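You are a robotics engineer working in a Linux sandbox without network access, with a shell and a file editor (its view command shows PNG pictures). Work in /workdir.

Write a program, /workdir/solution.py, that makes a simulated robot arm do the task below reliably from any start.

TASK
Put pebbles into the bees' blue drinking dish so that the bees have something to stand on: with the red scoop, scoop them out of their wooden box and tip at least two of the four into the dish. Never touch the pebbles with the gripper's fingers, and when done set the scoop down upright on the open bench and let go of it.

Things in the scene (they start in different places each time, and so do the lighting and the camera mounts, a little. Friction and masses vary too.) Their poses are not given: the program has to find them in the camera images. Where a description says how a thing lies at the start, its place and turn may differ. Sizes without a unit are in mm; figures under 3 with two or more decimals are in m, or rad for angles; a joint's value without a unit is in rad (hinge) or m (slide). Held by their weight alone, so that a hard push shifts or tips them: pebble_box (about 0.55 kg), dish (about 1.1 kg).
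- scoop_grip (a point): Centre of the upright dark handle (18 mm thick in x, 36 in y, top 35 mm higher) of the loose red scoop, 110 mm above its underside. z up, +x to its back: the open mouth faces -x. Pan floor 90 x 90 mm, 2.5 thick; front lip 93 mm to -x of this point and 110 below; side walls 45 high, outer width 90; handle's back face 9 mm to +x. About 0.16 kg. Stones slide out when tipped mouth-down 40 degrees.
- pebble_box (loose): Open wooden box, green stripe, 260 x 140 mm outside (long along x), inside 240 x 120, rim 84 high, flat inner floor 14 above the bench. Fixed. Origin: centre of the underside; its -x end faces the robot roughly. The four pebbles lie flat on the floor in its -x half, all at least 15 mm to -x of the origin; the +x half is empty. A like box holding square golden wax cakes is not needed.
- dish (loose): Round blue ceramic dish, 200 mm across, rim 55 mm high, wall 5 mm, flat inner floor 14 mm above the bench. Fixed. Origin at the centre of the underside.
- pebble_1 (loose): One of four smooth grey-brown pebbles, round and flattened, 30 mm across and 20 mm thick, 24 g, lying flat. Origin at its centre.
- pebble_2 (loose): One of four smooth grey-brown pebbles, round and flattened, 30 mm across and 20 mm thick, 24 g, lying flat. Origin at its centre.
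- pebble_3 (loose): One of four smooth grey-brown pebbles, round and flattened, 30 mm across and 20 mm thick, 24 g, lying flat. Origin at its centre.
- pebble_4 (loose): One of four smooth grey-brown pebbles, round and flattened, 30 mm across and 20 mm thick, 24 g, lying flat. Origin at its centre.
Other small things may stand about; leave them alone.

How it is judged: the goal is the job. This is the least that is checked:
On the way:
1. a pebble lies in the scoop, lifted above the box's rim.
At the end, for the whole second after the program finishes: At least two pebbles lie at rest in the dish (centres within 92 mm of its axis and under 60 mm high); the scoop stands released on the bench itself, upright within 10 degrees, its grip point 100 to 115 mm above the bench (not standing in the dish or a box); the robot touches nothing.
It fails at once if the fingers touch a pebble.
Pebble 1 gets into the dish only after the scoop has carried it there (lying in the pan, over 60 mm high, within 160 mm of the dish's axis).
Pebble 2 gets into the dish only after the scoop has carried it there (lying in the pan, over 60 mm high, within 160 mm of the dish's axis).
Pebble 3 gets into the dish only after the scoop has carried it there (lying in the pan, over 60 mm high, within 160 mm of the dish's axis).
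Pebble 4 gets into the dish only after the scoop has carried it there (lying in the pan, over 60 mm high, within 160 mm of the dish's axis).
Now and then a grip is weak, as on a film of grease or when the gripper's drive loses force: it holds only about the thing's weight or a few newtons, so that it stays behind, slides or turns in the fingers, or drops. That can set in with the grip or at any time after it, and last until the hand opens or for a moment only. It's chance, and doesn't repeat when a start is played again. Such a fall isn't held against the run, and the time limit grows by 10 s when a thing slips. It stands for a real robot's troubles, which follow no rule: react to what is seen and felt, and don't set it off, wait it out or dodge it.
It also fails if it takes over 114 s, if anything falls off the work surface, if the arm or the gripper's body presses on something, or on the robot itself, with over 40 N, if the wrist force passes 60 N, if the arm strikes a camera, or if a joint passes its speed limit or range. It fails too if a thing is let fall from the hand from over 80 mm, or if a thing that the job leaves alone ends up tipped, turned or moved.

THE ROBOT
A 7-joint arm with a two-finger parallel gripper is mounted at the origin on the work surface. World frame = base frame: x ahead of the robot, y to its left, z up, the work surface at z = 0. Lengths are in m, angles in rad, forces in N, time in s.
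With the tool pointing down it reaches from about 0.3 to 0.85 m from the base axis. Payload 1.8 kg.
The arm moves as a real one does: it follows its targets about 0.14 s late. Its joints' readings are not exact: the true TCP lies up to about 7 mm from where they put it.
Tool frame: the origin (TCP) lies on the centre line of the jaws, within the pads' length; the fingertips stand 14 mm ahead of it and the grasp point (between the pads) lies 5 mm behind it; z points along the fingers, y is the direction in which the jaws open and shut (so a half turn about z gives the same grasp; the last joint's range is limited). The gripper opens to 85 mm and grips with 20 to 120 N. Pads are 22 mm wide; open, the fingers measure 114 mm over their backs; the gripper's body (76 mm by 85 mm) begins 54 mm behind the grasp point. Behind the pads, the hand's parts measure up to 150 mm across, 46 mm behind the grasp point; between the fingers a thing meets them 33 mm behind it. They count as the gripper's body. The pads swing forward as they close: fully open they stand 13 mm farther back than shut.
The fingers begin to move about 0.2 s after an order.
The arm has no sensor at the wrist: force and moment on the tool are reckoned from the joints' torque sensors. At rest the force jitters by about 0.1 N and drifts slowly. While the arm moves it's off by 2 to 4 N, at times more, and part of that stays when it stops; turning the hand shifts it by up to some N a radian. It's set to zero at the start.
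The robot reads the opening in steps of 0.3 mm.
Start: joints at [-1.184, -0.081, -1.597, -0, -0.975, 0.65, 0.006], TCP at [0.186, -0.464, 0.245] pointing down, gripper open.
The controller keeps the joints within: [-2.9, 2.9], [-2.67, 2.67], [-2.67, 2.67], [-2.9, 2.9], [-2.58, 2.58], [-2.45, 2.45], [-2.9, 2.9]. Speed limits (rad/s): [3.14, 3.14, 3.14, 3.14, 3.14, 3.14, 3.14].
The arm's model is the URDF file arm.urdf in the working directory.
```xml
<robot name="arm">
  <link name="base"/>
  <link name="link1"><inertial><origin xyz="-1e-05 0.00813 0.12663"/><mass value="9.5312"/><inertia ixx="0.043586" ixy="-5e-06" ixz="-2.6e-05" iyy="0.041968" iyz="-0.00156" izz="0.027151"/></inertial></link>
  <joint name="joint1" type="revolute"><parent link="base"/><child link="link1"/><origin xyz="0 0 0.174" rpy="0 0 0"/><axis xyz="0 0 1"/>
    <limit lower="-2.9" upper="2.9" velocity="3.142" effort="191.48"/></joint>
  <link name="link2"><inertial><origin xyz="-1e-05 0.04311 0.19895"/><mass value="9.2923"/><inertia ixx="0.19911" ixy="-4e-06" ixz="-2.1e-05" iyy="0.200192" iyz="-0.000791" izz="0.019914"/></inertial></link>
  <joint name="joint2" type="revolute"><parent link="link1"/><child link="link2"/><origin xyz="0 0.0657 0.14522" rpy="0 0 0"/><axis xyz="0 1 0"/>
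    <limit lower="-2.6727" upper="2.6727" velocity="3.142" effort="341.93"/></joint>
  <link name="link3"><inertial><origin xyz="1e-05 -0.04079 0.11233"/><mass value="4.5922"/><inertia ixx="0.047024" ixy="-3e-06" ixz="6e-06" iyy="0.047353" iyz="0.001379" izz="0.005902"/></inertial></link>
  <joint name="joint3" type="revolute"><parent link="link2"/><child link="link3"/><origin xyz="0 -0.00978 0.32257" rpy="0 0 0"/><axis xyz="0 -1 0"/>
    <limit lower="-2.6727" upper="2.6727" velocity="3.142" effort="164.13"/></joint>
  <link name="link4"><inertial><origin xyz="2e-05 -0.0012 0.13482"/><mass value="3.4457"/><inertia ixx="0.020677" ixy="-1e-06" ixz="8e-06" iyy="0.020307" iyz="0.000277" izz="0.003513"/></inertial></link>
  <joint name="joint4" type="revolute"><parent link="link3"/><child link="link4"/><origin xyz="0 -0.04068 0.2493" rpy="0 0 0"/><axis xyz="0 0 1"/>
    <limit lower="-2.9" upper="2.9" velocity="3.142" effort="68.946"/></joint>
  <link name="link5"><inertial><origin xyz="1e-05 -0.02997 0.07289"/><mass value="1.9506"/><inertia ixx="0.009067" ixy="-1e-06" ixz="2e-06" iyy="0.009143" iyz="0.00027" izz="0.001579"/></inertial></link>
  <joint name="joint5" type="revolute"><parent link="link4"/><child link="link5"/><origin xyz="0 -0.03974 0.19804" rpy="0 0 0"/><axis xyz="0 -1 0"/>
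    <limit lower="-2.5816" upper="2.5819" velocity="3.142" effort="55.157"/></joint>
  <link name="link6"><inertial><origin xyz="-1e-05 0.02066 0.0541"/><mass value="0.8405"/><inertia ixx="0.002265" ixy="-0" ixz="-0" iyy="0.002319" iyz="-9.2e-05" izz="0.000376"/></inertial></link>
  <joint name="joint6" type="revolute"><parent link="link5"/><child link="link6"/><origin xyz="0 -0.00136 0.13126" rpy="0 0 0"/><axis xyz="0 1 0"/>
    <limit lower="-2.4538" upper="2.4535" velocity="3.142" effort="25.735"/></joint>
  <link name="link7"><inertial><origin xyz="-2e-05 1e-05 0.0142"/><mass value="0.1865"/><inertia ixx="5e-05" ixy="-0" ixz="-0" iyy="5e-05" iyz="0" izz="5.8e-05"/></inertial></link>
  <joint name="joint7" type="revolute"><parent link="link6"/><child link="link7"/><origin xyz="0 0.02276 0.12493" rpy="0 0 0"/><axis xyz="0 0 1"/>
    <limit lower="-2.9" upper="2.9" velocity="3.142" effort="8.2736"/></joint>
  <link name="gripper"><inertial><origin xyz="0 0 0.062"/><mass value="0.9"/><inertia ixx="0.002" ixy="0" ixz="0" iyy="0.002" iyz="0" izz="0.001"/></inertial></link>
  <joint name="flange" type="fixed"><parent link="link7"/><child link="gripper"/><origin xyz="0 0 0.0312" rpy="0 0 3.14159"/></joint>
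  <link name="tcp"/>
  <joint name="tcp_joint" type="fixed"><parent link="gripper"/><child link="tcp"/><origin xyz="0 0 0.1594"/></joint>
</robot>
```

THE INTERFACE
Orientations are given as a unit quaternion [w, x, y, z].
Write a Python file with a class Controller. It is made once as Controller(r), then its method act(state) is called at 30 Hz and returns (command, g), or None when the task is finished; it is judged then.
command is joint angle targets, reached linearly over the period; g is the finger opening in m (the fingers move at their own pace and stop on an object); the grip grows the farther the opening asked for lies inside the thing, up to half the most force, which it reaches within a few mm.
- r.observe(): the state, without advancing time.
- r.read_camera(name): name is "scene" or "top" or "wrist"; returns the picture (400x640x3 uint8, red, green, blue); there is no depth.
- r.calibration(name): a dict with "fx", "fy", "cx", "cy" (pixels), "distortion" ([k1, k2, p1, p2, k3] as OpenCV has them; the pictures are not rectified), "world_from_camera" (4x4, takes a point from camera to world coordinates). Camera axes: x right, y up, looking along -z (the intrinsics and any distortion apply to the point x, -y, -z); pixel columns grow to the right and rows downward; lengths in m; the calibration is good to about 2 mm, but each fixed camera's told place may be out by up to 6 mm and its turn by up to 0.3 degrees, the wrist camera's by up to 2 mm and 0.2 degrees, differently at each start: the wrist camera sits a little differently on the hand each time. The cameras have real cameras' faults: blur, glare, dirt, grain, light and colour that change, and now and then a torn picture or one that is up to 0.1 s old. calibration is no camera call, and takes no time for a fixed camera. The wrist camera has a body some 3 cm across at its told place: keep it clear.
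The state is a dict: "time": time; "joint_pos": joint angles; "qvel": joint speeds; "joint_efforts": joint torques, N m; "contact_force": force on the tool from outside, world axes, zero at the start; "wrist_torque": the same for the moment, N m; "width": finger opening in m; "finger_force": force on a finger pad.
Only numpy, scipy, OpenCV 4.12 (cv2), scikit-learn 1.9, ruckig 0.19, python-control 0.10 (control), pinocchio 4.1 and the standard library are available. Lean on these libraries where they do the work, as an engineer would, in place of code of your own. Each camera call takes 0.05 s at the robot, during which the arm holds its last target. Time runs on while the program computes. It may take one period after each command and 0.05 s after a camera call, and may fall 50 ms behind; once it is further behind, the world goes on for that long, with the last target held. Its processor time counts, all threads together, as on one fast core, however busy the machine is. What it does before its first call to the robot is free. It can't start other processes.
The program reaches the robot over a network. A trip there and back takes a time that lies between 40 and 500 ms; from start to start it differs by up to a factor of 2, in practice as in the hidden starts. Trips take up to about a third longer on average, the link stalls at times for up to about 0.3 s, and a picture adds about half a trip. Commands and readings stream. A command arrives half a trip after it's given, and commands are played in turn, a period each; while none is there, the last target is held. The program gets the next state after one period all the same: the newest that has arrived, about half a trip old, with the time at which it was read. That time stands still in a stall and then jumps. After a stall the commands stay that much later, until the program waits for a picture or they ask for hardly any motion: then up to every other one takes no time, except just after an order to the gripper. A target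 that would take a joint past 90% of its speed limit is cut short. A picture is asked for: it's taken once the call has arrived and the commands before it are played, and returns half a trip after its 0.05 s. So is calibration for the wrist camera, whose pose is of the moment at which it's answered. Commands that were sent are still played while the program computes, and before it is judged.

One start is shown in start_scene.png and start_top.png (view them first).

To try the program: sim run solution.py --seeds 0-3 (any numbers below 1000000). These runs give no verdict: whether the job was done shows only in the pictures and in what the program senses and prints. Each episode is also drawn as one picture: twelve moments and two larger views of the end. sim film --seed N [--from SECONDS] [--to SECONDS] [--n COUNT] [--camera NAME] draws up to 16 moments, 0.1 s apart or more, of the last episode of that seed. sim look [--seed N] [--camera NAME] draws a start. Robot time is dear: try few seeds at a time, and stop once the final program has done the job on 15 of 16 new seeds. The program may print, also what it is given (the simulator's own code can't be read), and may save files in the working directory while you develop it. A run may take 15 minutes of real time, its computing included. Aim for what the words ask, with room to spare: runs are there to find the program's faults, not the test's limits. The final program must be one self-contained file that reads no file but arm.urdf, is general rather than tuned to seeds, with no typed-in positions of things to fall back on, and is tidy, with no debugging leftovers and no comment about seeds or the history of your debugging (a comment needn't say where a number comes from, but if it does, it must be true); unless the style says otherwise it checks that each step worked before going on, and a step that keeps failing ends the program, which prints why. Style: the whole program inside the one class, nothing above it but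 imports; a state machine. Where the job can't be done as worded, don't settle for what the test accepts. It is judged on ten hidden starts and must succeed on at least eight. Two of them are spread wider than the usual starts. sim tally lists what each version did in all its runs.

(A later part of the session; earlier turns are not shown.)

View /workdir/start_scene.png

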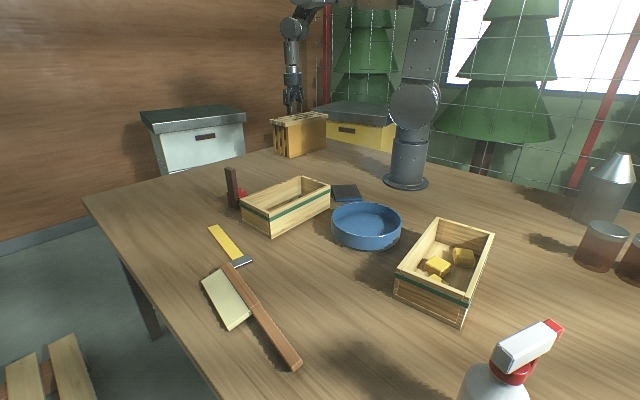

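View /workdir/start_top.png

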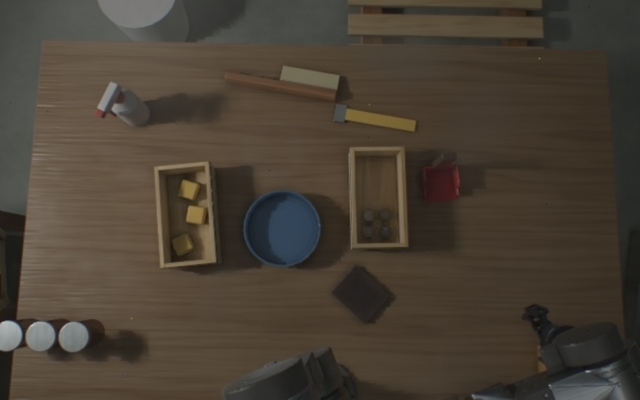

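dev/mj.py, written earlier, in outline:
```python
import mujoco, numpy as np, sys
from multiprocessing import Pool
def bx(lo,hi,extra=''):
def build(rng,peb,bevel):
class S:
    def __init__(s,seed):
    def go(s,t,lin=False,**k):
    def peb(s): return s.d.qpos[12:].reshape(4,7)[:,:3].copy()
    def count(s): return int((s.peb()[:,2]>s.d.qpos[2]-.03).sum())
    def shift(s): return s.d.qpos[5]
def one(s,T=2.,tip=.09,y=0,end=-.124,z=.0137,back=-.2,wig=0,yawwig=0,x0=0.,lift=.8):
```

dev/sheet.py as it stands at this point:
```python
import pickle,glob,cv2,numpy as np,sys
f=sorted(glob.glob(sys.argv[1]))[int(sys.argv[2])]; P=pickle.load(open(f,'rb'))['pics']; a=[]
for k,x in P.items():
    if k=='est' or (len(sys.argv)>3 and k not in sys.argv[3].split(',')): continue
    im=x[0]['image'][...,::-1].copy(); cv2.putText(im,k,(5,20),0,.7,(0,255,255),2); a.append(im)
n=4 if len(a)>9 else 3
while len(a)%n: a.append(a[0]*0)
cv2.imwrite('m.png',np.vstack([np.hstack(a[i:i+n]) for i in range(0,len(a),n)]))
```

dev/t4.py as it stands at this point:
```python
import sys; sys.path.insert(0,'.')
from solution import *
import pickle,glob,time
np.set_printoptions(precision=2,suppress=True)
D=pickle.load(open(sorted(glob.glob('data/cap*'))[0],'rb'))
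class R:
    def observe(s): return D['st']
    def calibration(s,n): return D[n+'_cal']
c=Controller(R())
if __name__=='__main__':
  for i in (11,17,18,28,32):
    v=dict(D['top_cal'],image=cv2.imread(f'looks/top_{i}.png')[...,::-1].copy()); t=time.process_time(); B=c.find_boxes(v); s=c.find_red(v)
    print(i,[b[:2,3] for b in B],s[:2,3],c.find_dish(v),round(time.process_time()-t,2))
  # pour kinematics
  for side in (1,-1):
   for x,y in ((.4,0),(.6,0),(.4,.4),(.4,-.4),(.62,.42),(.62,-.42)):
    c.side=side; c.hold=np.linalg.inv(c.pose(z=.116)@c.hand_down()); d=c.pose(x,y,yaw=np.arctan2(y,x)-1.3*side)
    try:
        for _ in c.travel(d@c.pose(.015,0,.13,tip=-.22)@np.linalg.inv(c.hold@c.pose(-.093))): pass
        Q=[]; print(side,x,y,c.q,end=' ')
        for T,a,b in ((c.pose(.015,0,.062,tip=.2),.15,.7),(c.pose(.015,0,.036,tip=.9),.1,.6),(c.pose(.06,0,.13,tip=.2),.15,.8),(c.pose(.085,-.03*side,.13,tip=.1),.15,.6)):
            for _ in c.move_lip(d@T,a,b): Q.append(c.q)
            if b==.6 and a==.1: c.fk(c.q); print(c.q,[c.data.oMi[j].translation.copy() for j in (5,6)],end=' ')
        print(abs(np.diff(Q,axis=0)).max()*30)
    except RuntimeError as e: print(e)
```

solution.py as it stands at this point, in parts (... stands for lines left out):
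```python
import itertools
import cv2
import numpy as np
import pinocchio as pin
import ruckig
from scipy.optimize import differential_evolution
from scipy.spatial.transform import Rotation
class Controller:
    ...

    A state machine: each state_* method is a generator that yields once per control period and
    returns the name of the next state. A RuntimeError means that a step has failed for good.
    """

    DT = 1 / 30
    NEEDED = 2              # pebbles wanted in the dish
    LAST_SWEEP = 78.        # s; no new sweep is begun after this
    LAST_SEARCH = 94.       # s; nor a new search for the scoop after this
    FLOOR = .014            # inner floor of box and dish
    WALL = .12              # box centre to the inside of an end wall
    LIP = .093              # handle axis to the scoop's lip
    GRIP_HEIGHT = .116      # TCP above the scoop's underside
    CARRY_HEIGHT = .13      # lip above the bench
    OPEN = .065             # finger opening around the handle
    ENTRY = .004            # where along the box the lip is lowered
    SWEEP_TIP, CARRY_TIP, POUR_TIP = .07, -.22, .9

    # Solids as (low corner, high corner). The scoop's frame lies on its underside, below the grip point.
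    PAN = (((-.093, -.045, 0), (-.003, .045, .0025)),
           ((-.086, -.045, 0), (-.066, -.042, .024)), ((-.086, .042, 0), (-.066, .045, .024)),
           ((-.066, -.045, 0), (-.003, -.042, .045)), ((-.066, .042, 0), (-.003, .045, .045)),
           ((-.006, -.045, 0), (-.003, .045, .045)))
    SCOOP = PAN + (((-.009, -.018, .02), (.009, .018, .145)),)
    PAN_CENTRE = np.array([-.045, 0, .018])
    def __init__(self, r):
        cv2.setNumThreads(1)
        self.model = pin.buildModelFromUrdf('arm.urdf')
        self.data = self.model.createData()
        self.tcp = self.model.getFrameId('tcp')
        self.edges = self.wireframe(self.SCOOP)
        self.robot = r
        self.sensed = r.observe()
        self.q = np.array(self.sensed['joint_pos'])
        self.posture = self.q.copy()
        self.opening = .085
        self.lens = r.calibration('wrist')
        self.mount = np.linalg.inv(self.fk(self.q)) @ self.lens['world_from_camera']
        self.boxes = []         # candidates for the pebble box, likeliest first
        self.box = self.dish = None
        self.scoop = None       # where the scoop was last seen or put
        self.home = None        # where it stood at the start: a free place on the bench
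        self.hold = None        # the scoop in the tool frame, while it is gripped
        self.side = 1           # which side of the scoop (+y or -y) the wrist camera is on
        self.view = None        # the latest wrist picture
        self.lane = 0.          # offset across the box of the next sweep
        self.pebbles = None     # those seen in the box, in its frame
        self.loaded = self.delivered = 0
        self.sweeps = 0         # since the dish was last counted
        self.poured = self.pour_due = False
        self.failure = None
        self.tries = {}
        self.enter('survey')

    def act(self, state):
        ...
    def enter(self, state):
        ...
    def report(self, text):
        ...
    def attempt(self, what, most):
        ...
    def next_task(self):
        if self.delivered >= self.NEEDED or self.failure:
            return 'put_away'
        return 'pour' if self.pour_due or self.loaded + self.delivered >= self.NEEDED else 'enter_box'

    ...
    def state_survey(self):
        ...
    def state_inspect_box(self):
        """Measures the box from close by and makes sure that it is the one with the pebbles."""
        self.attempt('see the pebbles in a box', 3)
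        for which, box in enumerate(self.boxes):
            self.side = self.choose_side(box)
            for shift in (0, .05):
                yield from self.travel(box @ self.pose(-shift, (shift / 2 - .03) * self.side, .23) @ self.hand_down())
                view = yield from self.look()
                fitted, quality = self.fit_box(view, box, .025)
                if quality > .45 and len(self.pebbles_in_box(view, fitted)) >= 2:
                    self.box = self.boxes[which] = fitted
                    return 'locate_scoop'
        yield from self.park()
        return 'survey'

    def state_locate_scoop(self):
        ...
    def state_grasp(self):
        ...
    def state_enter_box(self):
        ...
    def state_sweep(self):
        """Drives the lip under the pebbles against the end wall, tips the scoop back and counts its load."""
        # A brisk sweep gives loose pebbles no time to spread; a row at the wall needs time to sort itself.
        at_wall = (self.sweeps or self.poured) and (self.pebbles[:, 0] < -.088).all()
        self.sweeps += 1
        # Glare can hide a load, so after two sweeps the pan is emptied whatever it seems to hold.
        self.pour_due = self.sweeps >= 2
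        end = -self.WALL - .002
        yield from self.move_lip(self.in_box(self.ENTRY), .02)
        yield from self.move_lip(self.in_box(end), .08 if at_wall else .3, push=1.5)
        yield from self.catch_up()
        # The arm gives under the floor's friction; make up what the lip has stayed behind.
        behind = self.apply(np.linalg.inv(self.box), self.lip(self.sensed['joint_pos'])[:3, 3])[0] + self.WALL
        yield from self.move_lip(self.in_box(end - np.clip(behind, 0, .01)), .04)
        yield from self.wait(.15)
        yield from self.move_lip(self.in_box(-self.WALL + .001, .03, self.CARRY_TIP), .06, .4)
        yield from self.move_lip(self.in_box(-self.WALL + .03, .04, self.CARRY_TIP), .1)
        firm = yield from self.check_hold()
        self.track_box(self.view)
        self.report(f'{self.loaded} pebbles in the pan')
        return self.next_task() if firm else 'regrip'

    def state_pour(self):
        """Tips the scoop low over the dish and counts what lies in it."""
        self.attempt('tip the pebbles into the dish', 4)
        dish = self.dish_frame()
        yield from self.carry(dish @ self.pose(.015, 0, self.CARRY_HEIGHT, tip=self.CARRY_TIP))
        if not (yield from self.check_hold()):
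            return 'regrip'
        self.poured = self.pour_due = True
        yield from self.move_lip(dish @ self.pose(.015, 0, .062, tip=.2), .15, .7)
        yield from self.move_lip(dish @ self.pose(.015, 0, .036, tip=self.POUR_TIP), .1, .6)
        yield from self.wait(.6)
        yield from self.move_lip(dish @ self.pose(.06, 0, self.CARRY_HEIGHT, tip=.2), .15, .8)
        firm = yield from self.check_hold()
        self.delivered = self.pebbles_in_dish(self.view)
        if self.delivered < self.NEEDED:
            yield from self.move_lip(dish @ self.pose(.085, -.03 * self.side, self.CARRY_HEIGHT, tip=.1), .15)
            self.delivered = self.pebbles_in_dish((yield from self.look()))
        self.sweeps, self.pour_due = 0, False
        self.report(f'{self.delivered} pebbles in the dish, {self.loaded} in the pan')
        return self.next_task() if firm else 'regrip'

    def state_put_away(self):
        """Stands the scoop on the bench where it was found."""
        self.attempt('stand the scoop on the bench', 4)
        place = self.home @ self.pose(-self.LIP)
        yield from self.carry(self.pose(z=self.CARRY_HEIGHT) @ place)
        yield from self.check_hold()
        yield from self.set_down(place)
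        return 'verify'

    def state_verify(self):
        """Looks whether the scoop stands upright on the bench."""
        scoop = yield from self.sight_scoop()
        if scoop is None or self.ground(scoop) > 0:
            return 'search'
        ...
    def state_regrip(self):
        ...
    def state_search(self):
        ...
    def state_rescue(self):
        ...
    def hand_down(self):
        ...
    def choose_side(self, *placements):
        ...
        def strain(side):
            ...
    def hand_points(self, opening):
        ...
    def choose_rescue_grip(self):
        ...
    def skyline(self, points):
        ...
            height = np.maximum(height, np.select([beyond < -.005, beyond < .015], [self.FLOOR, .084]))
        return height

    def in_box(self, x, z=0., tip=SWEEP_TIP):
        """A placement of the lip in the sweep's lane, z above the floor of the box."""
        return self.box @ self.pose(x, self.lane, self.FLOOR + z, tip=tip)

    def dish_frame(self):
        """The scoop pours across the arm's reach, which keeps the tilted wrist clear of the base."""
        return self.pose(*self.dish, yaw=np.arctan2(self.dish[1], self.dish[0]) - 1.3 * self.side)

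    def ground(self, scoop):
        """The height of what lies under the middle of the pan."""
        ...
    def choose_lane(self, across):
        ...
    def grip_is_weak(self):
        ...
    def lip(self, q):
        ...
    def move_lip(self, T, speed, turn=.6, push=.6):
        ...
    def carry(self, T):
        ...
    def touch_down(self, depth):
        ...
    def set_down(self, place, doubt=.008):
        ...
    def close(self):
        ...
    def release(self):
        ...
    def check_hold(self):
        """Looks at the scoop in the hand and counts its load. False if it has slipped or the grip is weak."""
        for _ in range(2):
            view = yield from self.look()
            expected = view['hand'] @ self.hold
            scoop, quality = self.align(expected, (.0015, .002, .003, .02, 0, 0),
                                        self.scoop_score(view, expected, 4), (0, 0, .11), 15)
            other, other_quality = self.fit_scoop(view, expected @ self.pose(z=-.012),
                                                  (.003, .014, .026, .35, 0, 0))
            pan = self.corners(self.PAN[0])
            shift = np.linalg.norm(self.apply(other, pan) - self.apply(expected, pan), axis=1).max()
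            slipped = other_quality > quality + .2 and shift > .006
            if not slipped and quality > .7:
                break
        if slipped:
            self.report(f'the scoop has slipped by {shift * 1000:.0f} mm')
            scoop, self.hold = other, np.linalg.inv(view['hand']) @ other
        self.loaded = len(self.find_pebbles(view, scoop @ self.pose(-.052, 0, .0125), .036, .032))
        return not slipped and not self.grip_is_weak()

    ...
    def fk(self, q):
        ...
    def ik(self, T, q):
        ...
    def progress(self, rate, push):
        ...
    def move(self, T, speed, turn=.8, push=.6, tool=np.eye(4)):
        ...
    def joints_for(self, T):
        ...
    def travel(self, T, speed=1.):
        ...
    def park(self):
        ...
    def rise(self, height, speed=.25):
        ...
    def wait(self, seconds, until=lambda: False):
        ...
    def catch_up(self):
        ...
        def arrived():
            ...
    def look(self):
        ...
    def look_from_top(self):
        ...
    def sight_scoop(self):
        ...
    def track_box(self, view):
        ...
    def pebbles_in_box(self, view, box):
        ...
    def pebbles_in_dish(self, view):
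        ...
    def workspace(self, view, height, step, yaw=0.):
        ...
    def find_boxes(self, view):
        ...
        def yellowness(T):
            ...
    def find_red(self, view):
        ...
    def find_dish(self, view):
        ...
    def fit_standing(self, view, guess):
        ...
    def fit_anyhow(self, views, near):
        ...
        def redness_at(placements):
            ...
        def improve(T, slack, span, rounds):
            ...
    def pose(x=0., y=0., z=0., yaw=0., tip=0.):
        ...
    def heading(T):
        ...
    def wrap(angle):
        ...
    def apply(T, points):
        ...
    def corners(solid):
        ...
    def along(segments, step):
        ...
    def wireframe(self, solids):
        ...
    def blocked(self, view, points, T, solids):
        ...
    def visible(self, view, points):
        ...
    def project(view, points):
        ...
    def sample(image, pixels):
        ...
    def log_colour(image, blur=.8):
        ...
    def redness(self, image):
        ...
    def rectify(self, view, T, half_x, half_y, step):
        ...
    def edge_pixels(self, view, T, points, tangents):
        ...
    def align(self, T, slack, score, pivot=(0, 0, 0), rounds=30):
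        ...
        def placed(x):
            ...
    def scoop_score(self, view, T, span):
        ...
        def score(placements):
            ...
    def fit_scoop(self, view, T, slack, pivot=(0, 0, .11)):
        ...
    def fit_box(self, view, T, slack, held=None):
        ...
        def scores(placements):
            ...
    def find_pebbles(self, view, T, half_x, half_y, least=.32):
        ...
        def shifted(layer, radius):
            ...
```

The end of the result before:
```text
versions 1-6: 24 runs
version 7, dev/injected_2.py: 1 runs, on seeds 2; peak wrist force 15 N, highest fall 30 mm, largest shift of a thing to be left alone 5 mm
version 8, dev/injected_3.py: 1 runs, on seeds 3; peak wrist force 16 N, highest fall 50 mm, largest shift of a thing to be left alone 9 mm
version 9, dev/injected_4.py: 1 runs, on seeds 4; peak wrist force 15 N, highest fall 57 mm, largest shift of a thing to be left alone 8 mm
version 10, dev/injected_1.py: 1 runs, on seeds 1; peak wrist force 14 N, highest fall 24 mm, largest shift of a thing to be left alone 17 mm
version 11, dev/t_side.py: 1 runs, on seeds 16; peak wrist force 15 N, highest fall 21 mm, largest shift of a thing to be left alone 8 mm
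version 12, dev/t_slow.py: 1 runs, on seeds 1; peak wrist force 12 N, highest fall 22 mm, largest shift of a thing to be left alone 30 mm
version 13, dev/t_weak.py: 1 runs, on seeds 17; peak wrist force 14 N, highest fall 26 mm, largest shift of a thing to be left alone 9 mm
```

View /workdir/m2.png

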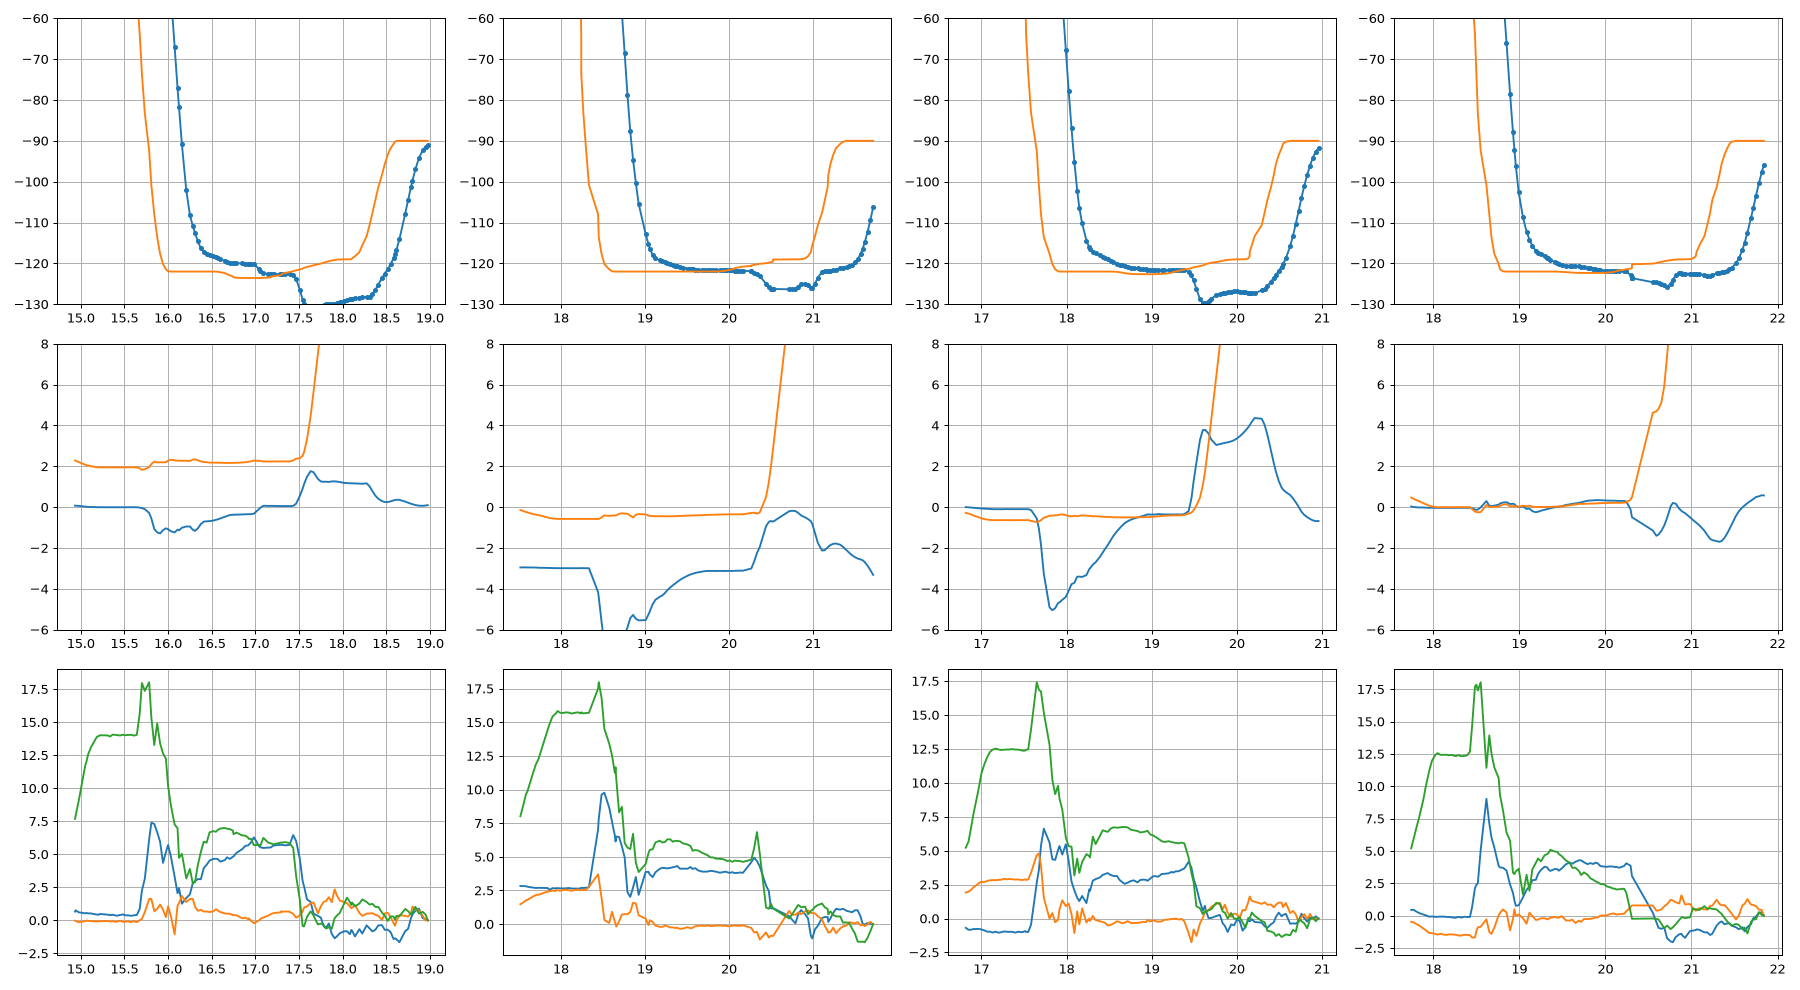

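```bash
cd /workdir; cat > dev/mj3.py <<'E'
import sys; sys.path.insert(0,'dev')
from mj import *
def lane(y):
    ls=np.linspace(-.012,.012,25); d=abs(y[None]-ls[:,None]); jam=np.clip(1-abs(d-.0435)/.015,0,1)
    sc=np.clip((.036-d)/.009,0,1).sum(1)-1.5*jam.sum(1)-10*abs(ls); i=sc.argmax(); return ls[i],jam[i].sum()
def sweep(s,stop=None,skip=None,T=.7,end=-.118):
    s.K[0]=2500; s.K[1]=2500
    s.go(.3,x=.004,y=0,z=.03,tip=.07); s.go(.6,z=.0137)
    if stop is None: s.go(T,x=end); s.go(.4)
    else:
        s.go(T,x=stop); s.go(.6); p=s.peb()+s.rng.normal(size=(4,3))*.0015; on=p[:,0]>stop+.006; y,j=lane(p[~on,1])
        if skip is not None and on.sum()>=2 and j>skip: end=stop
        else: s.go(.5,y=y); s.go(.9,x=end); s.go(.2)
    s.go(1,z=.044,tip=-.22,x=end+.008); s.go(.6,z=.12,x=-.09); return s.count(),s.shift()
def run3(a): return sweep(S(a[0]),**a[1])
if __name__=='__main__':
    with Pool(4) as p:
        for kw in [dict(),dict(T=.9),dict(stop=-.094),dict(stop=-.094,T=.55),dict(stop=-.094,skip=.15),dict(stop=-.094,skip=.15,T=.55),dict(stop=-.094,skip=-1,T=.55)]:
            r=np.array(p.map(run3,[(i,kw) for i in range(100)])); print(kw,np.bincount(r[:,0].astype(int),minlength=5),'shift',np.round(np.percentile(-r[:,1],[50,90,100])*1e3,1),'>5mm',(r[:,1]<-.005).sum(),flush=True)
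E
sed -i 's/\[.004,.005\]/[.005,.007]/' dev/mj.py; time python dev/mj3.py
```

```text
{} [ 0  6  6 12 76] shift [ 0.3 11.2 18.3] >5mm 21
{'T': 0.9} [ 0  8 11 18 63] shift [ 0.7 11.5 21. ] >5mm 30
{'stop': -0.094} [ 2  9 13 27 49] shift [ 1.3 12.4 21.7] >5mm 31
{'stop': -0.094, 'T': 0.55} [ 6  8 21 28 37] shift [ 3.3 14.  20. ] >5mm 42
{'stop': -0.094, 'skip': 0.15} [ 2  9 13 27 49] shift [ 0.8 12.4 21.7] >5mm 28
{'stop': -0.094, 'skip': 0.15, 'T': 0.55} [ 6  8 21 28 37] shift [ 3.3 14.  20. ] >5mm 42
{'stop': -0.094, 'skip': -1, 'T': 0.55} [13 14 19 27 27] shift [ 2.4 13.4 20. ] >5mm 39

real	3m52.253s
user	13m36.146s
sys	0m0.578s
```

```bash
cd /workdir; cp solution.py dev/v4.py; python - <<'E'
s=open('solution.py').read()
def rep(a,b):
    global s
    assert s.count(a)==1,a
    s=s.replace(a,b)
def between(a,b,new):
    global s
    i=s.index(a); j=s.index(b,i); s=s[:i]+new+s[j:]
between("        end = -self.WALL - .002\n","    def state_pour",'''        yield from self.move_lip(self.in_box(self.ENTRY), .02)
        yield from self.move_lip(self.in_box(-self.WALL + .001), .08 if at_wall else .3, push=1.5)
        yield from self.catch_up()
        yield from self.wait(.15)
        # The arm springs forward when the floor's friction lets go, so the lip backs off the wall first.
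        yield from self.move_lip(self.in_box(-self.WALL + .013, .003, .02), .04)
        yield from self.move_lip(self.in_box(-self.WALL + .013, .03, self.CARRY_TIP), .06, .4)
        return 'inspect_load'

    def state_inspect_load(self):
        """Looks at the grip, the load and the box from low in the box."""
        yield from self.move_lip(self.in_box(-self.WALL + .03, .04, self.CARRY_TIP), .12)
        firm = yield from self.check_hold()
        self.track_box(self.view)
        x, y = self.box_shift() * 1000
        self.report(f'{self.loaded} pebbles in the pan, the box is {np.hypot(x, y):.0f} mm from its place')
        return self.next_task() if firm else 'regrip'

    def state_restore_box(self):
        """Nudges the box back to its place from inside, with the back of the handle and a side of the pan."""
        def level(x, y):
            return self.box_home @ self.pose(x, y, self.FLOOR + .025)

        self.attempt('put the box back in its place', 6)
        self.lane = 0.
        if self.lip(self.q)[2, 3] > .085 or not self.over_box():
            yield from self.carry(self.box @ self.pose(-.055, 0, self.CARRY_HEIGHT))
            if not (yield from self.check_hold()):
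                return 'regrip'
            if not self.track_box(self.view):
                return 'restore_box'
            yield from self.move_lip(self.in_box(-.055, .04, 0), .15)
        x, y = self.box_shift()
        if x < -self.BOX_PLAY / 2:
            contact = self.WALL - self.LIP - .009
            yield from self.move_lip(level(contact + x - .008, y), .15)
            yield from self.move_lip(level(contact, y), .03)
            yield from self.wait(.5)
            x = 0.
        if abs(y) > self.BOX_PLAY:
            yield from self.move_lip(level(x - .045, y), .15)
            yield from self.move_lip(level(x - .045, -np.sign(y) * .015), .03)
            yield from self.wait(.5)
            yield from self.move_lip(level(x - .045, 0), .05)
            y = 0.
        self.box[:] = self.box_home @ self.pose(x, y)
        return 'inspect_load'

''')
rep("tips the scoop back and counts its load.","and tips the scoop back.")
rep("against the end wall, and tips","against the end wall and tips")
rep("""        if self.delivered >= self.NEEDED or self.failure:
            return 'put_away'
""","""        if self.failure:
            return 'put_away'
        x, y = self.box_shift()
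        if max(-x, abs(y)) > self.BOX_PLAY and self.sensed['time'] < self.LAST_SWEEP:
            return 'restore_box'
        if self.delivered >= self.NEEDED:
            return 'put_away'
""")
rep("    LAST_SWEEP = 78.        # s; no new sweep is begun after this","    LAST_SWEEP = 78.        # s; no new work in the box is begun after this")
rep("    SWEEP_TIP, CARRY","    BOX_PLAY = .004         # a box shifted further than this is put back\n    SWEEP_TIP, CARRY")
rep("        self.box = self.dish = None\n","        self.box = self.dish = None\n        self.box_home = None    # where the box stood at the start\n")
rep("                    self.box = self.boxes[which] = fitted\n","                    self.box = self.boxes[which] = fitted\n                    self.box_home = fitted.copy()\n")
rep("    def dish_frame",'''    def over_box(self):
        x, y, _ = self.apply(np.linalg.inv(self.box) @ self.fk(self.q) @ self.hold, self.PAN_CENTRE)
        return abs(x) < self.WALL and abs(y) < .06

    def box_shift(self):
        """How far the box lies from where it stood, along and across itself."""
        return (np.linalg.inv(self.box_home) @ self.box)[:2, 3]

    def dish_frame''')
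rep("""        x, y = self.box_shift() * 1000
        self.report(f'{self.loaded} pebbles in the pan, the box is {np.hypot(x, y):.0f} mm from its place')
""","""        shift = np.linalg.norm(self.box_shift())
        self.report(f'{self.loaded} pebbles in the pan, the box is {shift * 1000:.0f} mm from its place')
""")
rep("""        self.loaded = len(self.find_pebbles(view, scoop""","""        elif self.grip_is_weak():
            self.report('the grip has gone weak')
        self.loaded = len(self.find_pebbles(view, scoop""")
open('solution.py','w').write(s)
E
cat >> dev/wrap.py <<'E'
    def track_box(s,v):
        ok=super().track_box(v); print('   box',(s.box_shift()*1e3).round(1),round(np.degrees(s.heading(s.box)-s.heading(s.box_home)),1)); return ok
E
for s in 102 211 5 7; do (cat solution.py dev/wrap.py > dev/l_$s.py; echo "# $s" >> dev/l_$s.py; sim run dev/l_$s.py --seeds $s-$s > o_$s.txt) & done; wait; cat o_102.txt o_211.txt o_5.txt o_7.txt | grep -v "printed\|drawn"; sim tally | tail -4
```

```text
seed 102: ran (75.24 s, 1.75 s of it while the program computed)
  peaks (forces smoothed over 0.04 s; joint_speed as a share of its limit): {'wrist_N': 14.18, 'joint_speed': 0.35}
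       box [-1.  -0.5] -0.2
       box [-20.7  -4.7] -1.3
     27.2 s inspect_load: 1 pebbles in the pan, the box is 21 mm from its place
       box [0.1 1.4] -0.4
     34.1 s inspect_load: 1 pebbles in the pan, the box is 1 mm from its place
       box [1.5 2.2] -0.6
       box [-17.3  -0.4] 0.4
     47.8 s inspect_load: 1 pebbles in the pan, the box is 17 mm from its place
       box [-0.7  0.4] -0.5
     52.5 s inspect_load: 1 pebbles in the pan, the box is 1 mm from its place
     63.5 s pour: 2 pebbles in the dish, 0 in the pan
     73.7 s verify: done: 2 pebbles in the dish, the scoop stands on the bench
    LOG data/r_1799225356.8.pkl
1 run
seed 211: ran (67.52 s, 1.93 s of it while the program computed)
  peaks (forces smoothed over 0.04 s; joint_speed as a share of its limit): {'wrist_N': 14.31, 'joint_speed': 0.32}
       box [-0.4 -0.3] -0.2
       box [-19.    1.1] 1.9
     24.0 s inspect_load: 1 pebbles in the pan, the box is 19 mm from its place
       box [0.6 2.8] 0.7
     28.5 s inspect_load: 1 pebbles in the pan, the box is 3 mm from its place
       box [1.6 3.3] 0.7
       box [-5.9  4.4] 0.1
     41.4 s inspect_load: 3 pebbles in the pan, the box is 7 mm from its place
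       box [0.7 1.5] 0.1
     47.8 s inspect_load: 3 pebbles in the pan, the box is 2 mm from its place
     56.3 s pour: 3 pebbles in the dish, 0 in the pan
     66.0 s verify: done: 3 pebbles in the dish, the scoop stands on the bench
    LOG data/r_1799225339.4.pkl
1 run
seed 5: ran (43.69 s, 1.26 s of it while the program computed)
  peaks (forces smoothed over 0.04 s; joint_speed as a share of its limit): {'wrist_N': 15.7, 'joint_speed': 0.63}
       box [-0.2 -0.2] -0.2
       box [-1.1  0.6] -0.1
     23.6 s inspect_load: 3 pebbles in the pan, the box is 1 mm from its place
     32.8 s pour: 4 pebbles in the dish, 0 in the pan
     42.2 s verify: done: 4 pebbles in the dish, the scoop stands on the bench
    LOG data/r_1799225192.6.pkl
1 run
seed 7: ran (41.4 s, 1.23 s of it while the program computed)
  peaks (forces smoothed over 0.04 s; joint_speed as a share of its limit): {'wrist_N': 14.76, 'joint_speed': 0.62}
       box [-0.4  0.1] -0.2
       box [-0.1 -0.1] -0.1
     21.9 s inspect_load: 4 pebbles in the pan, the box is 0 mm from its place
     30.5 s pour: 4 pebbles in the dish, 0 in the pan
     40.0 s verify: done: 4 pebbles in the dish, the scoop stands on the bench
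    LOG data/r_1799225174.4.pkl
1 run
version 20, dev/l_5.py: 1 runs, on seeds 5; peak wrist force 16 N, highest fall 26 mm, largest shift of a thing to be left alone 0 mm
version 21, dev/l_211.py: 1 runs, on seeds 211; peak wrist force 14 N, highest fall 27 mm, largest shift of a thing to be left alone 4 mm
version 22, dev/l_102.py: 1 runs, on seeds 102; peak wrist force 14 N, highest fall 19 mm, largest shift of a thing to be left alone 3 mm
The program as it stands hasn't run.
```

```bash
cd /workdir; python dev/sheet.py data/r_1799225356.8.pkl 0; python -c "
import cv2; cv2.imwrite('m.png',cv2.resize(cv2.imread('m.png')[400:1600],None,fx=.75,fy=.75))"; sim film --seed 102 --from 41.5 --to 47 --n 12 --camera wrist; cp $(ls -t pics/part_*_102.png | head -1) m2.png
```

View /workdir/m.png

View /workdir/m2.png

```text
picture: /workdir/pics/part_5_102.png
```

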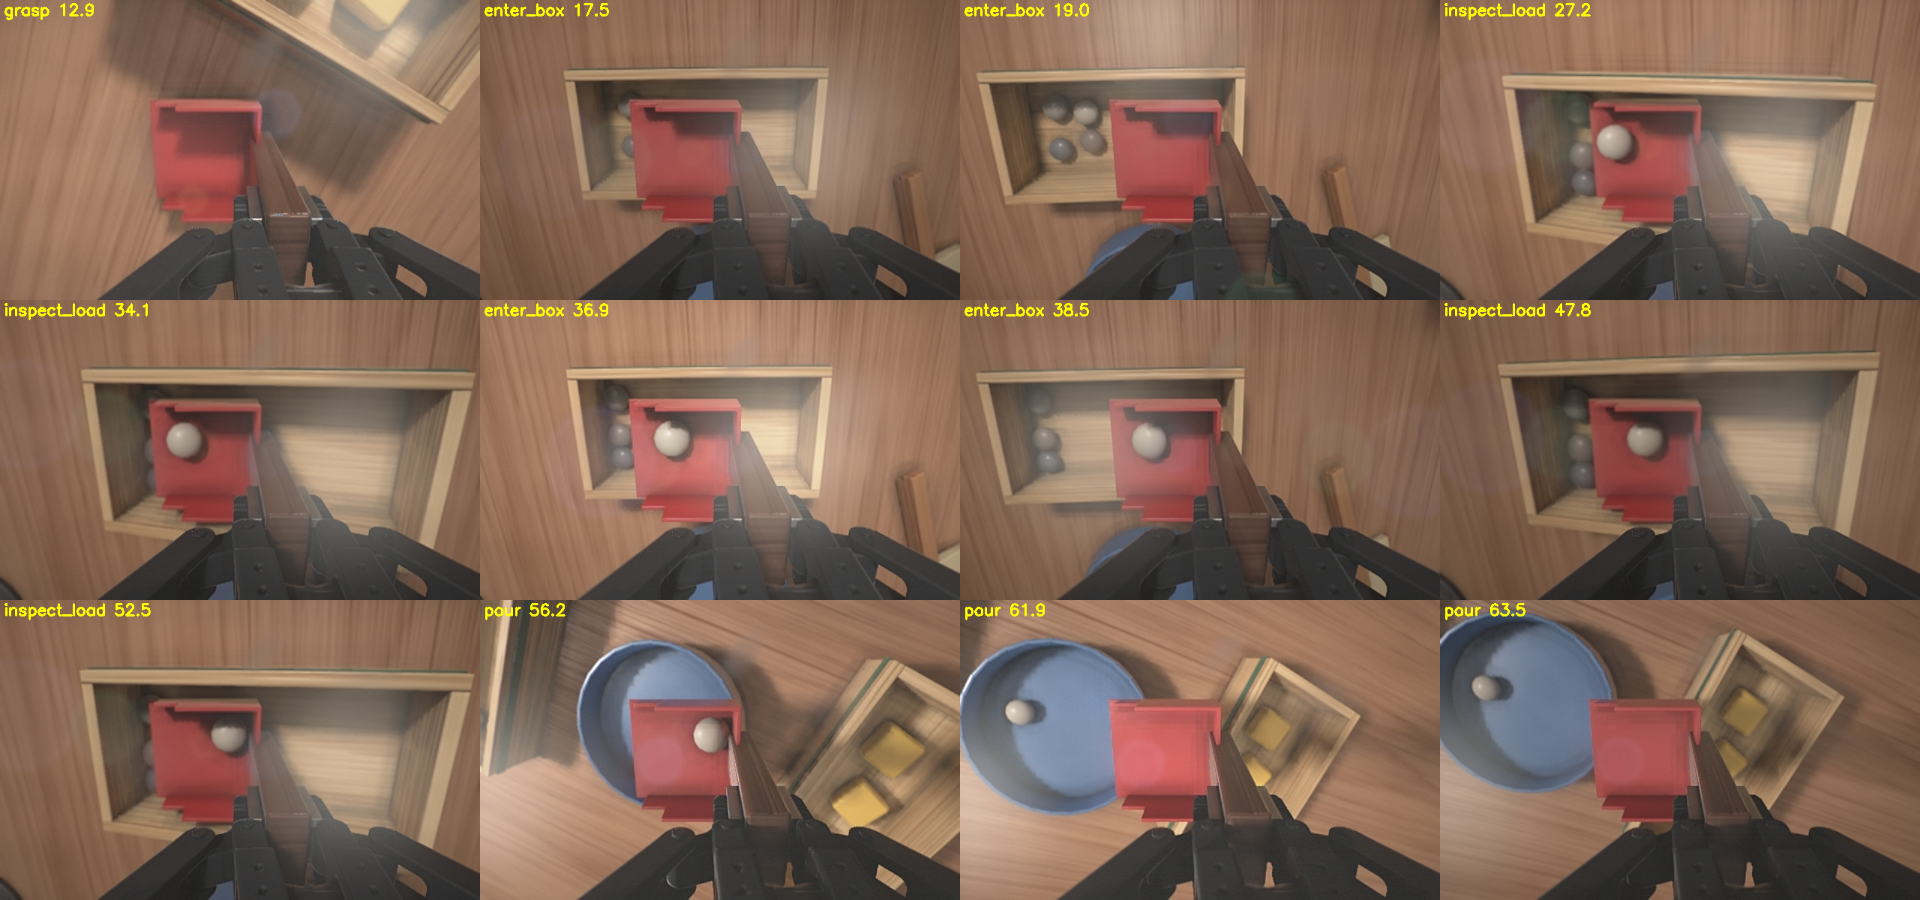

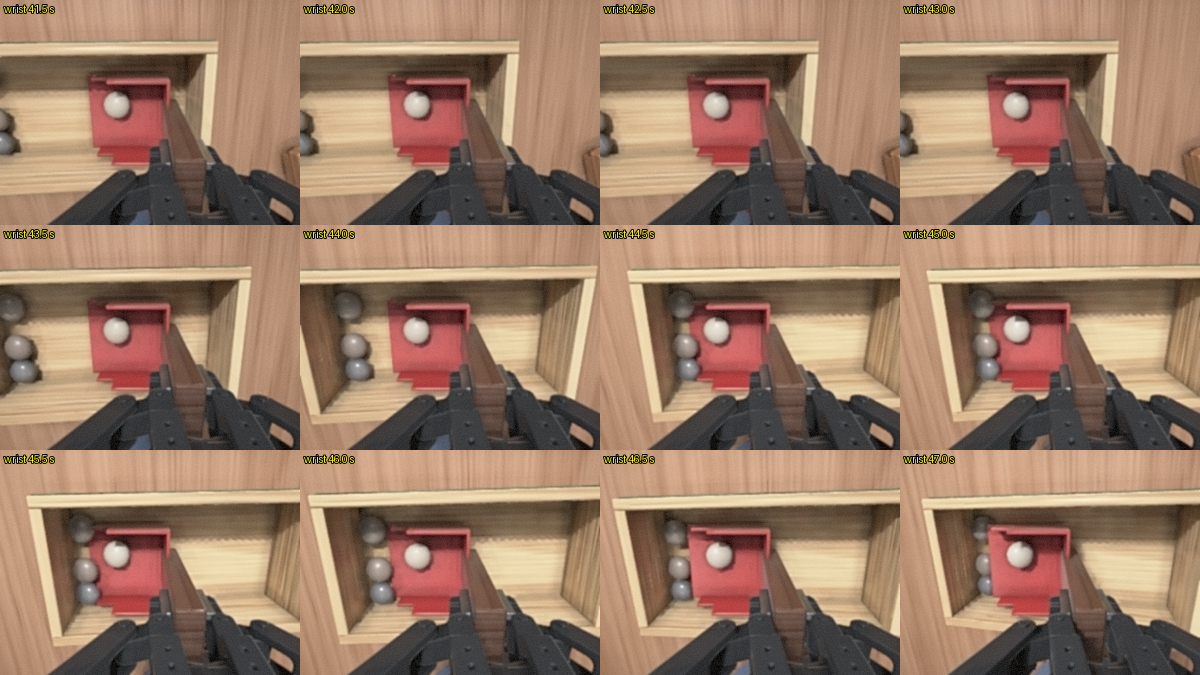

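```bash
cd /workdir; cat > dev/t14.py <<'E'
import sys; sys.path.insert(0,'.'); sys.path.insert(0,'dev')
from t4 import *
peaks=[]; mm=cv2.minMaxLoc
def spy(a):
    r=mm(a); peaks.append(round(r[1],2)); return r
cv2.minMaxLoc=spy
def sc(*a):
    peaks.clear(); p=c.find_pebbles(*a,-1); return list(peaks),p
for f in ('1799225356.8','1799225339.4','1799223199.1','1799223214.2','1799222193.0'):
    D=pickle.load(open(f'data/r_{f}.pkl','rb')); print(f); n=0
    for k,(v,st,hold,o) in D['pics'].items():
        if k.startswith('pour'):
            n+=1
            if n>1: s,p=sc(v,c.pose(*o['dish'],.024),.09,.09); print(' ',k,s,((p[:,:2]-o['dish'])*1e3).round().tolist())
        if k.startswith('enter') and st['time']>25:
            B=c.fit_box(v,D['box'],.04,v['hand']@hold)[0]; s,p=sc(v,B@c.pose(-.06,0,.024),.05,.048); print(' ',k,s,(c.apply(np.linalg.inv(B),p)[:,:2]*1e3).round().tolist())
E
python dev/t14.py
cat > dev/mj4.py <<'E'
import sys; sys.path.insert(0,'dev')
from mj import *
import copy
def lane(y,L,w=.015):
    ls=np.linspace(-L,L,31); d=abs(y[None]-ls[:,None]); jam=np.clip(1-abs(d-.0435)/w,0,1)
    return ls[(np.clip((.036-d)/.009,0,1).sum(1)-1.5*jam.sum(1)-10*abs(ls)).argmax()]
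def lane2(y,L):
    ls=np.linspace(-L,L,31); d=abs(y[None]-ls[:,None]); jam=np.clip(1-(abs(d-.0435)/.0165)**2,0,1)
    return ls[(.3*np.minimum(np.clip((.036-d)/.009,0,1).sum(1),2)-jam.max(1)-.3*jam.sum(1)-2*abs(ls)).argmax()]
def sweep(s,f=None,T=.7,wig=0,tip=.07,retry=0):
    s.K[0]=2500; s.K[1]=2500; o=s.shift(); p=s.peb(); p=p[p[:,2]<.05]; y=s.d.qpos[6]+(f(p[:,1]-s.d.qpos[6]+s.rng.normal(size=len(p))*.0015) if f else 0)
    s.go(.6,x=o+.004,y=y,z=max(.03,s.c[2]),tip=tip); s.go(.8,z=.0137)
    if wig:
        s.go(1,x=o-.097); c=s.d.qpos[6]
        for i in range(1,5): s.go(.35,x=o-.097-.022*i/4,y=np.clip(y+wig*(-1)**i,c-.016,c+.016))
    else: s.go(T,x=o-.119)
    s.go(.4); s.go(.4,x=o-.107,z=.017,tip=.02); s.go(1,z=.044,tip=-.22); s.go(.6,z=.12,x=o-.09); return s.count()
ST={'12slow':dict(f=lambda y:lane(y,.012),T=2),'15slow':dict(f=lambda y:lane(y,.015),T=2),'15b':dict(f=lambda y:lane2(y,.015),T=2),'16b':dict(f=lambda y:lane2(y,.0165),T=2),
'15bfast':dict(f=lambda y:lane2(y,.015),T=.7),'15bwig':dict(f=lambda y:lane2(y,.015),wig=.008),'15bflat':dict(f=lambda y:lane2(y,.015),T=2,tip=.02),'15bsteep':dict(f=lambda y:lane2(y,.015),T=2,tip=.2)}
def run2(seed):
    s=S(seed); n=sweep(s,T=1.6)
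    if n>=2: return None
    out=[n]
    for k,kw in ST.items():
        t=copy.copy(s); t.d=copy.copy(s.d); t.c=s.c.copy(); t.f=s.f.copy(); out.append(sweep(t,**kw))
    return out
if __name__=='__main__':
    with Pool(4) as p: r=np.array([x for x in p.map(run2,range(400),4) if x])
    print(len(r),np.bincount(r[:,0]))
    for i,k in enumerate(ST): print(k,np.bincount(r[:,i+1],minlength=5))
E
time python dev/mj4.py
```

```text
1799225356.8
  enter_box 36.9 [0.39, 0.39, 0.35, 0.28] [[-45.0, -18.0], [-101.0, -43.0], [-102.0, -12.0], [-104.0, 35.0]]
  enter_box 38.5 [0.42, 0.34, 0.24, 0.11] [[-99.0, -44.0], [-96.0, -14.0], [-97.0, 28.0], [-34.0, 31.0]]
  pour 61.9 [0.68, 0.24, 0.22, 0.19] [[0.0, 56.0], [39.0, -55.0], [74.0, 89.0], [8.0, 36.0]]
  pour 63.5 [0.63, 0.38, 0.27, 0.12] [[-1.0, 56.0], [6.0, 36.0], [19.0, -80.0], [79.0, 88.0]]
1799225339.4
  enter_box 31.2 [0.5, 0.49, 0.47, 0.16] [[-101.0, 8.0], [-101.0, -34.0], [-101.0, 40.0], [-67.0, 40.0]]
  enter_box 32.6 [0.57, 0.52, 0.5, 0.17] [[-100.0, 8.0], [-100.0, 40.0], [-101.0, -33.0], [-32.0, -29.0]]
  pour 56.3 [0.68, 0.68, 0.52, 0.21] [[-2.0, 48.0], [-56.0, 59.0], [-47.0, -2.0], [58.0, -34.0]]
1799223199.1
  enter_box 30.4 [0.35, 0.27, 0.23, 0.23] [[-94.0, 40.0], [-20.0, 2.0], [-94.0, -45.0], [-93.0, -13.0]]
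  enter_box 31.9 [0.42, 0.37, 0.22, 0.12] [[-92.0, -13.0], [-91.0, -45.0], [-90.0, 35.0], [-110.0, 45.0]]
  pour 50.5 [0.64, 0.58, 0.53, 0.27] [[-12.0, 46.0], [23.0, 51.0], [-52.0, 33.0], [81.0, 85.0]]
1799223214.2
  enter_box 31.4 [0.37, 0.34, 0.33, 0.15] [[-96.0, 13.0], [-91.0, -17.0], [-95.0, 42.0], [-40.0, -17.0]]
  enter_box 32.9 [0.62, 0.54, 0.36, 0.21] [[-91.0, -17.0], [-95.0, 12.0], [-94.0, 38.0], [-60.0, -9.0]]
  pour 52.5 [0.69, 0.62, 0.54, 0.43] [[69.0, 33.0], [18.0, 36.0], [-46.0, 53.0], [-1.0, 81.0]]
1799222193.0
  enter_box 27.4 [0.39, 0.38, 0.37, 0.19] [[-110.0, -14.0], [-109.0, -44.0], [-110.0, 18.0], [-11.0, -42.0]]
  enter_box 28.2 [0.38, 0.37, 0.37, 0.19] [[-110.0, -12.0], [-110.0, 18.0], [-110.0, -45.0], [-10.0, -40.0]]
  pour 45.6 [0.69, 0.6, 0.47, 0.25] [[6.0, 75.0], [-32.0, 48.0], [-50.0, 0.0], [60.0, -29.0]]
21 [ 1 20]
12slow [ 3 11  4  2  1]
15slow [ 4 10  5  2  0]
15b [ 4 10  4  3  0]
16b [10  7  2  2  0]
15bfast [6 5 5 5 0]
15bwig [5 9 3 3 1]
15bflat [ 4 10  4  2  1]
15bsteep [6 8 4 3 0]

real	2m29.336s
user	9m41.297s
sys	0m0.332s
```

```bash
cd /workdir; cat > dev/mj5.py <<'E'
import sys; sys.path.insert(0,'dev')
from mj4 import *
def run(seed):
    s=S(seed); n=sweep(s,T=1.6)
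    if n>=2: return None
    f=lambda: (np.c_[s.peb()[:,:2]-s.d.qpos[5:7],s.peb()[:,2]]*1e3).round().astype(int).tolist()
    a=f(); o=s.shift(); p=s.peb(); L=lane2(p[p[:,2]<.05,1]-s.d.qpos[6],.015); n2=sweep(s,**ST['15b'])
    return seed,n,n2,round(L*1e3),'mu',s.m.geom_friction[[0,1,-1],0].round(2).tolist(),round(o*1e3),round((s.shift()-o)*1e3),'yaw',round(s.d.qpos[11]*115,1),a,f()
if __name__=='__main__':
    with Pool(4) as p:
        for x in p.map(run,range(400),4):
            if x: print(*x)
E
time python dev/mj5.py
```

```text
0 1 1 -15 mu [0.64, 0.58, 0.42] -15 -13 yaw -0.9 [[-62, 18, 129], [-110, -42, 29], [-108, 46, 28], [-99, -18, 24]] [[-4, 13, 115], [-110, -44, 29], [-108, 46, 29], [-96, -21, 24]]
19 1 1 -13 mu [0.68, 0.58, 0.32] -8 -11 yaw 1.8 [[-7, -26, 117], [-108, -31, 28], [-88, 43, 28], [-57, 17, 25]] [[-14, -38, 120], [-107, -28, 28], [-106, 11, 26], [-8, -23, 24]]
37 1 1 9 mu [0.65, 0.38, 0.27] -5 -6 yaw 0.5 [[-65, 29, 130], [-99, 12, 27], [-110, 39, 29], [-109, -21, 29]] [[-59, 30, 126], [-90, 4, 25], [-105, 30, 24], [-100, -23, 24]]
40 1 1 15 mu [0.43, 0.53, 0.44] -9 -14 yaw 0.3 [[-34, 6, 125], [-108, -33, 28], [-111, 37, 29], [-83, 26, 28]] [[-6, 39, 115], [-100, -42, 24], [-110, 44, 29], [-95, 10, 24]]
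43 1 2 10 mu [0.69, 0.46, 0.37] -8 -6 yaw 1.4 [[-62, 26, 129], [-109, 38, 28], [-75, 8, 27], [-92, -17, 25]] [[-9, -19, 119], [-110, 39, 28], [-55, 37, 126], [-108, -34, 28]]
113 1 1 -15 mu [0.55, 0.53, 0.22] -13 -8 yaw -0.7 [[-102, 4, 26], [-56, -21, 127], [-109, 40, 28], [-89, -33, 25]] [[-109, 13, 28], [-58, -41, 126], [-108, 46, 28], [-110, -43, 29]]
127 1 3 -13 mu [0.68, 0.36, 0.31] -11 -1 yaw 1.1 [[-79, 15, 25], [-37, -12, 123], [-107, 46, 29], [-95, -8, 24]] [[-65, 13, 127], [-41, -3, 121], [-69, 39, 29], [-70, -14, 127]]
129 1 2 9 mu [0.46, 0.42, 0.57] -12 -5 yaw -1.5 [[-104, -22, 25], [-57, -27, 127], [-107, 36, 28], [-106, -48, 29]] [[-103, -22, 27], [-62, -18, 127], [-68, 24, 128], [-106, -47, 29]]
131 1 0 1 mu [0.64, 0.57, 0.45] -12 -20 yaw -1.1 [[-66, 24, 129], [-95, -33, 27], [-110, 34, 28], [-94, 4, 28]] [[-106, -43, 24], [-103, -17, 27], [-108, 39, 28], [-92, 14, 25]]
139 0 0 -12 mu [0.42, 0.54, 0.55] -19 -16 yaw 2.4 [[-104, 45, 28], [-100, -38, 25], [-105, 19, 24], [-108, -10, 28]] [[-104, 44, 28], [-98, -40, 24], [-103, 18, 25], [-97, -13, 28]]
178 1 0 9 mu [0.62, 0.41, 0.25] -12 -6 yaw 0.3 [[-103, 7, 24], [-66, -21, 129], [-105, 39, 24], [-95, -21, 26]] [[-104, 12, 24], [-102, -46, 24], [-104, 42, 24], [-105, -17, 25]]
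184 1 3 15 mu [0.6, 0.53, 0.29] -7 0 yaw -0.3 [[-102, 30, 25], [-68, -24, 130], [-109, -4, 28], [-98, -37, 26]] [[-71, 34, 128], [-11, -13, 119], [-67, -6, 127], [-102, -44, 25]]
190 1 3 -15 mu [0.47, 0.6, 0.5] -10 0 yaw -0.4 [[-106, 12, 28], [-48, -24, 127], [-54, 45, 26], [-109, -33, 28]] [[-72, 5, 128], [-59, -36, 125], [-106, 46, 26], [-84, -37, 133]]
196 1 2 14 mu [0.68, 0.59, 0.24] -11 -5 yaw 0.6 [[-91, 33, 27], [-59, -26, 127], [-101, -16, 27], [-93, -43, 24]] [[-59, 31, 127], [-70, -12, 128], [-79, 24, 28], [-96, -45, 24]]
242 1 2 14 mu [0.52, 0.56, 0.48] -17 -13 yaw 1.7 [[-107, 44, 29], [-60, -31, 129], [-102, 19, 24], [-92, -16, 24]] [[-106, 47, 29], [-52, -15, 127], [-67, 14, 129], [-109, -31, 29]]
260 1 3 13 mu [0.55, 0.45, 0.22] -8 -2 yaw 0.0 [[-101, 24, 26], [-63, -30, 129], [-103, -17, 27], [-95, -44, 24]] [[-71, 20, 128], [-38, -15, 122], [-70, -10, 128], [-103, -42, 24]]
311 1 0 -15 mu [0.59, 0.37, 0.27] -5 -7 yaw -0.8 [[-68, 26, 130], [-85, 8, 28], [-86, 45, 25], [-109, -36, 28]] [[8, 38, 25], [-97, 7, 24], [-90, 45, 25], [-110, -37, 28]]
338 1 2 15 mu [0.52, 0.52, 0.48] -11 -1 yaw -0.5 [[-109, 26, 29], [-52, -27, 127], [-109, -13, 28], [-110, -43, 29]] [[-67, 19, 126], [-54, -14, 124], [-108, -11, 28], [-107, -47, 29]]
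350 1 1 9 mu [0.41, 0.58, 0.5] -10 -16 yaw -1.3 [[-65, 28, 130], [-109, 7, 28], [-109, 37, 29], [-90, -18, 24]] [[-47, 38, 128], [-100, 4, 25], [-109, 36, 29], [-85, -21, 25]]
387 1 1 -15 mu [0.63, 0.43, 0.35] -7 -5 yaw -0.9 [[-73, -47, 29], [-57, -3, 127], [-109, 16, 29], [-110, -36, 29]] [[-96, 47, 24], [-58, -40, 126], [-73, -10, 29], [-78, -38, 28]]
391 1 0 4 mu [0.68, 0.51, 0.39] -9 -21 yaw -0.5 [[-109, 36, 28], [-64, -27, 128], [-72, 2, 29], [-72, -27, 28]] [[-110, 46, 29], [-105, -17, 24], [-85, 44, 24], [-12, 43, 24]]

real	1m23.136s
user	5m23.509s
sys	0m0.313s
```

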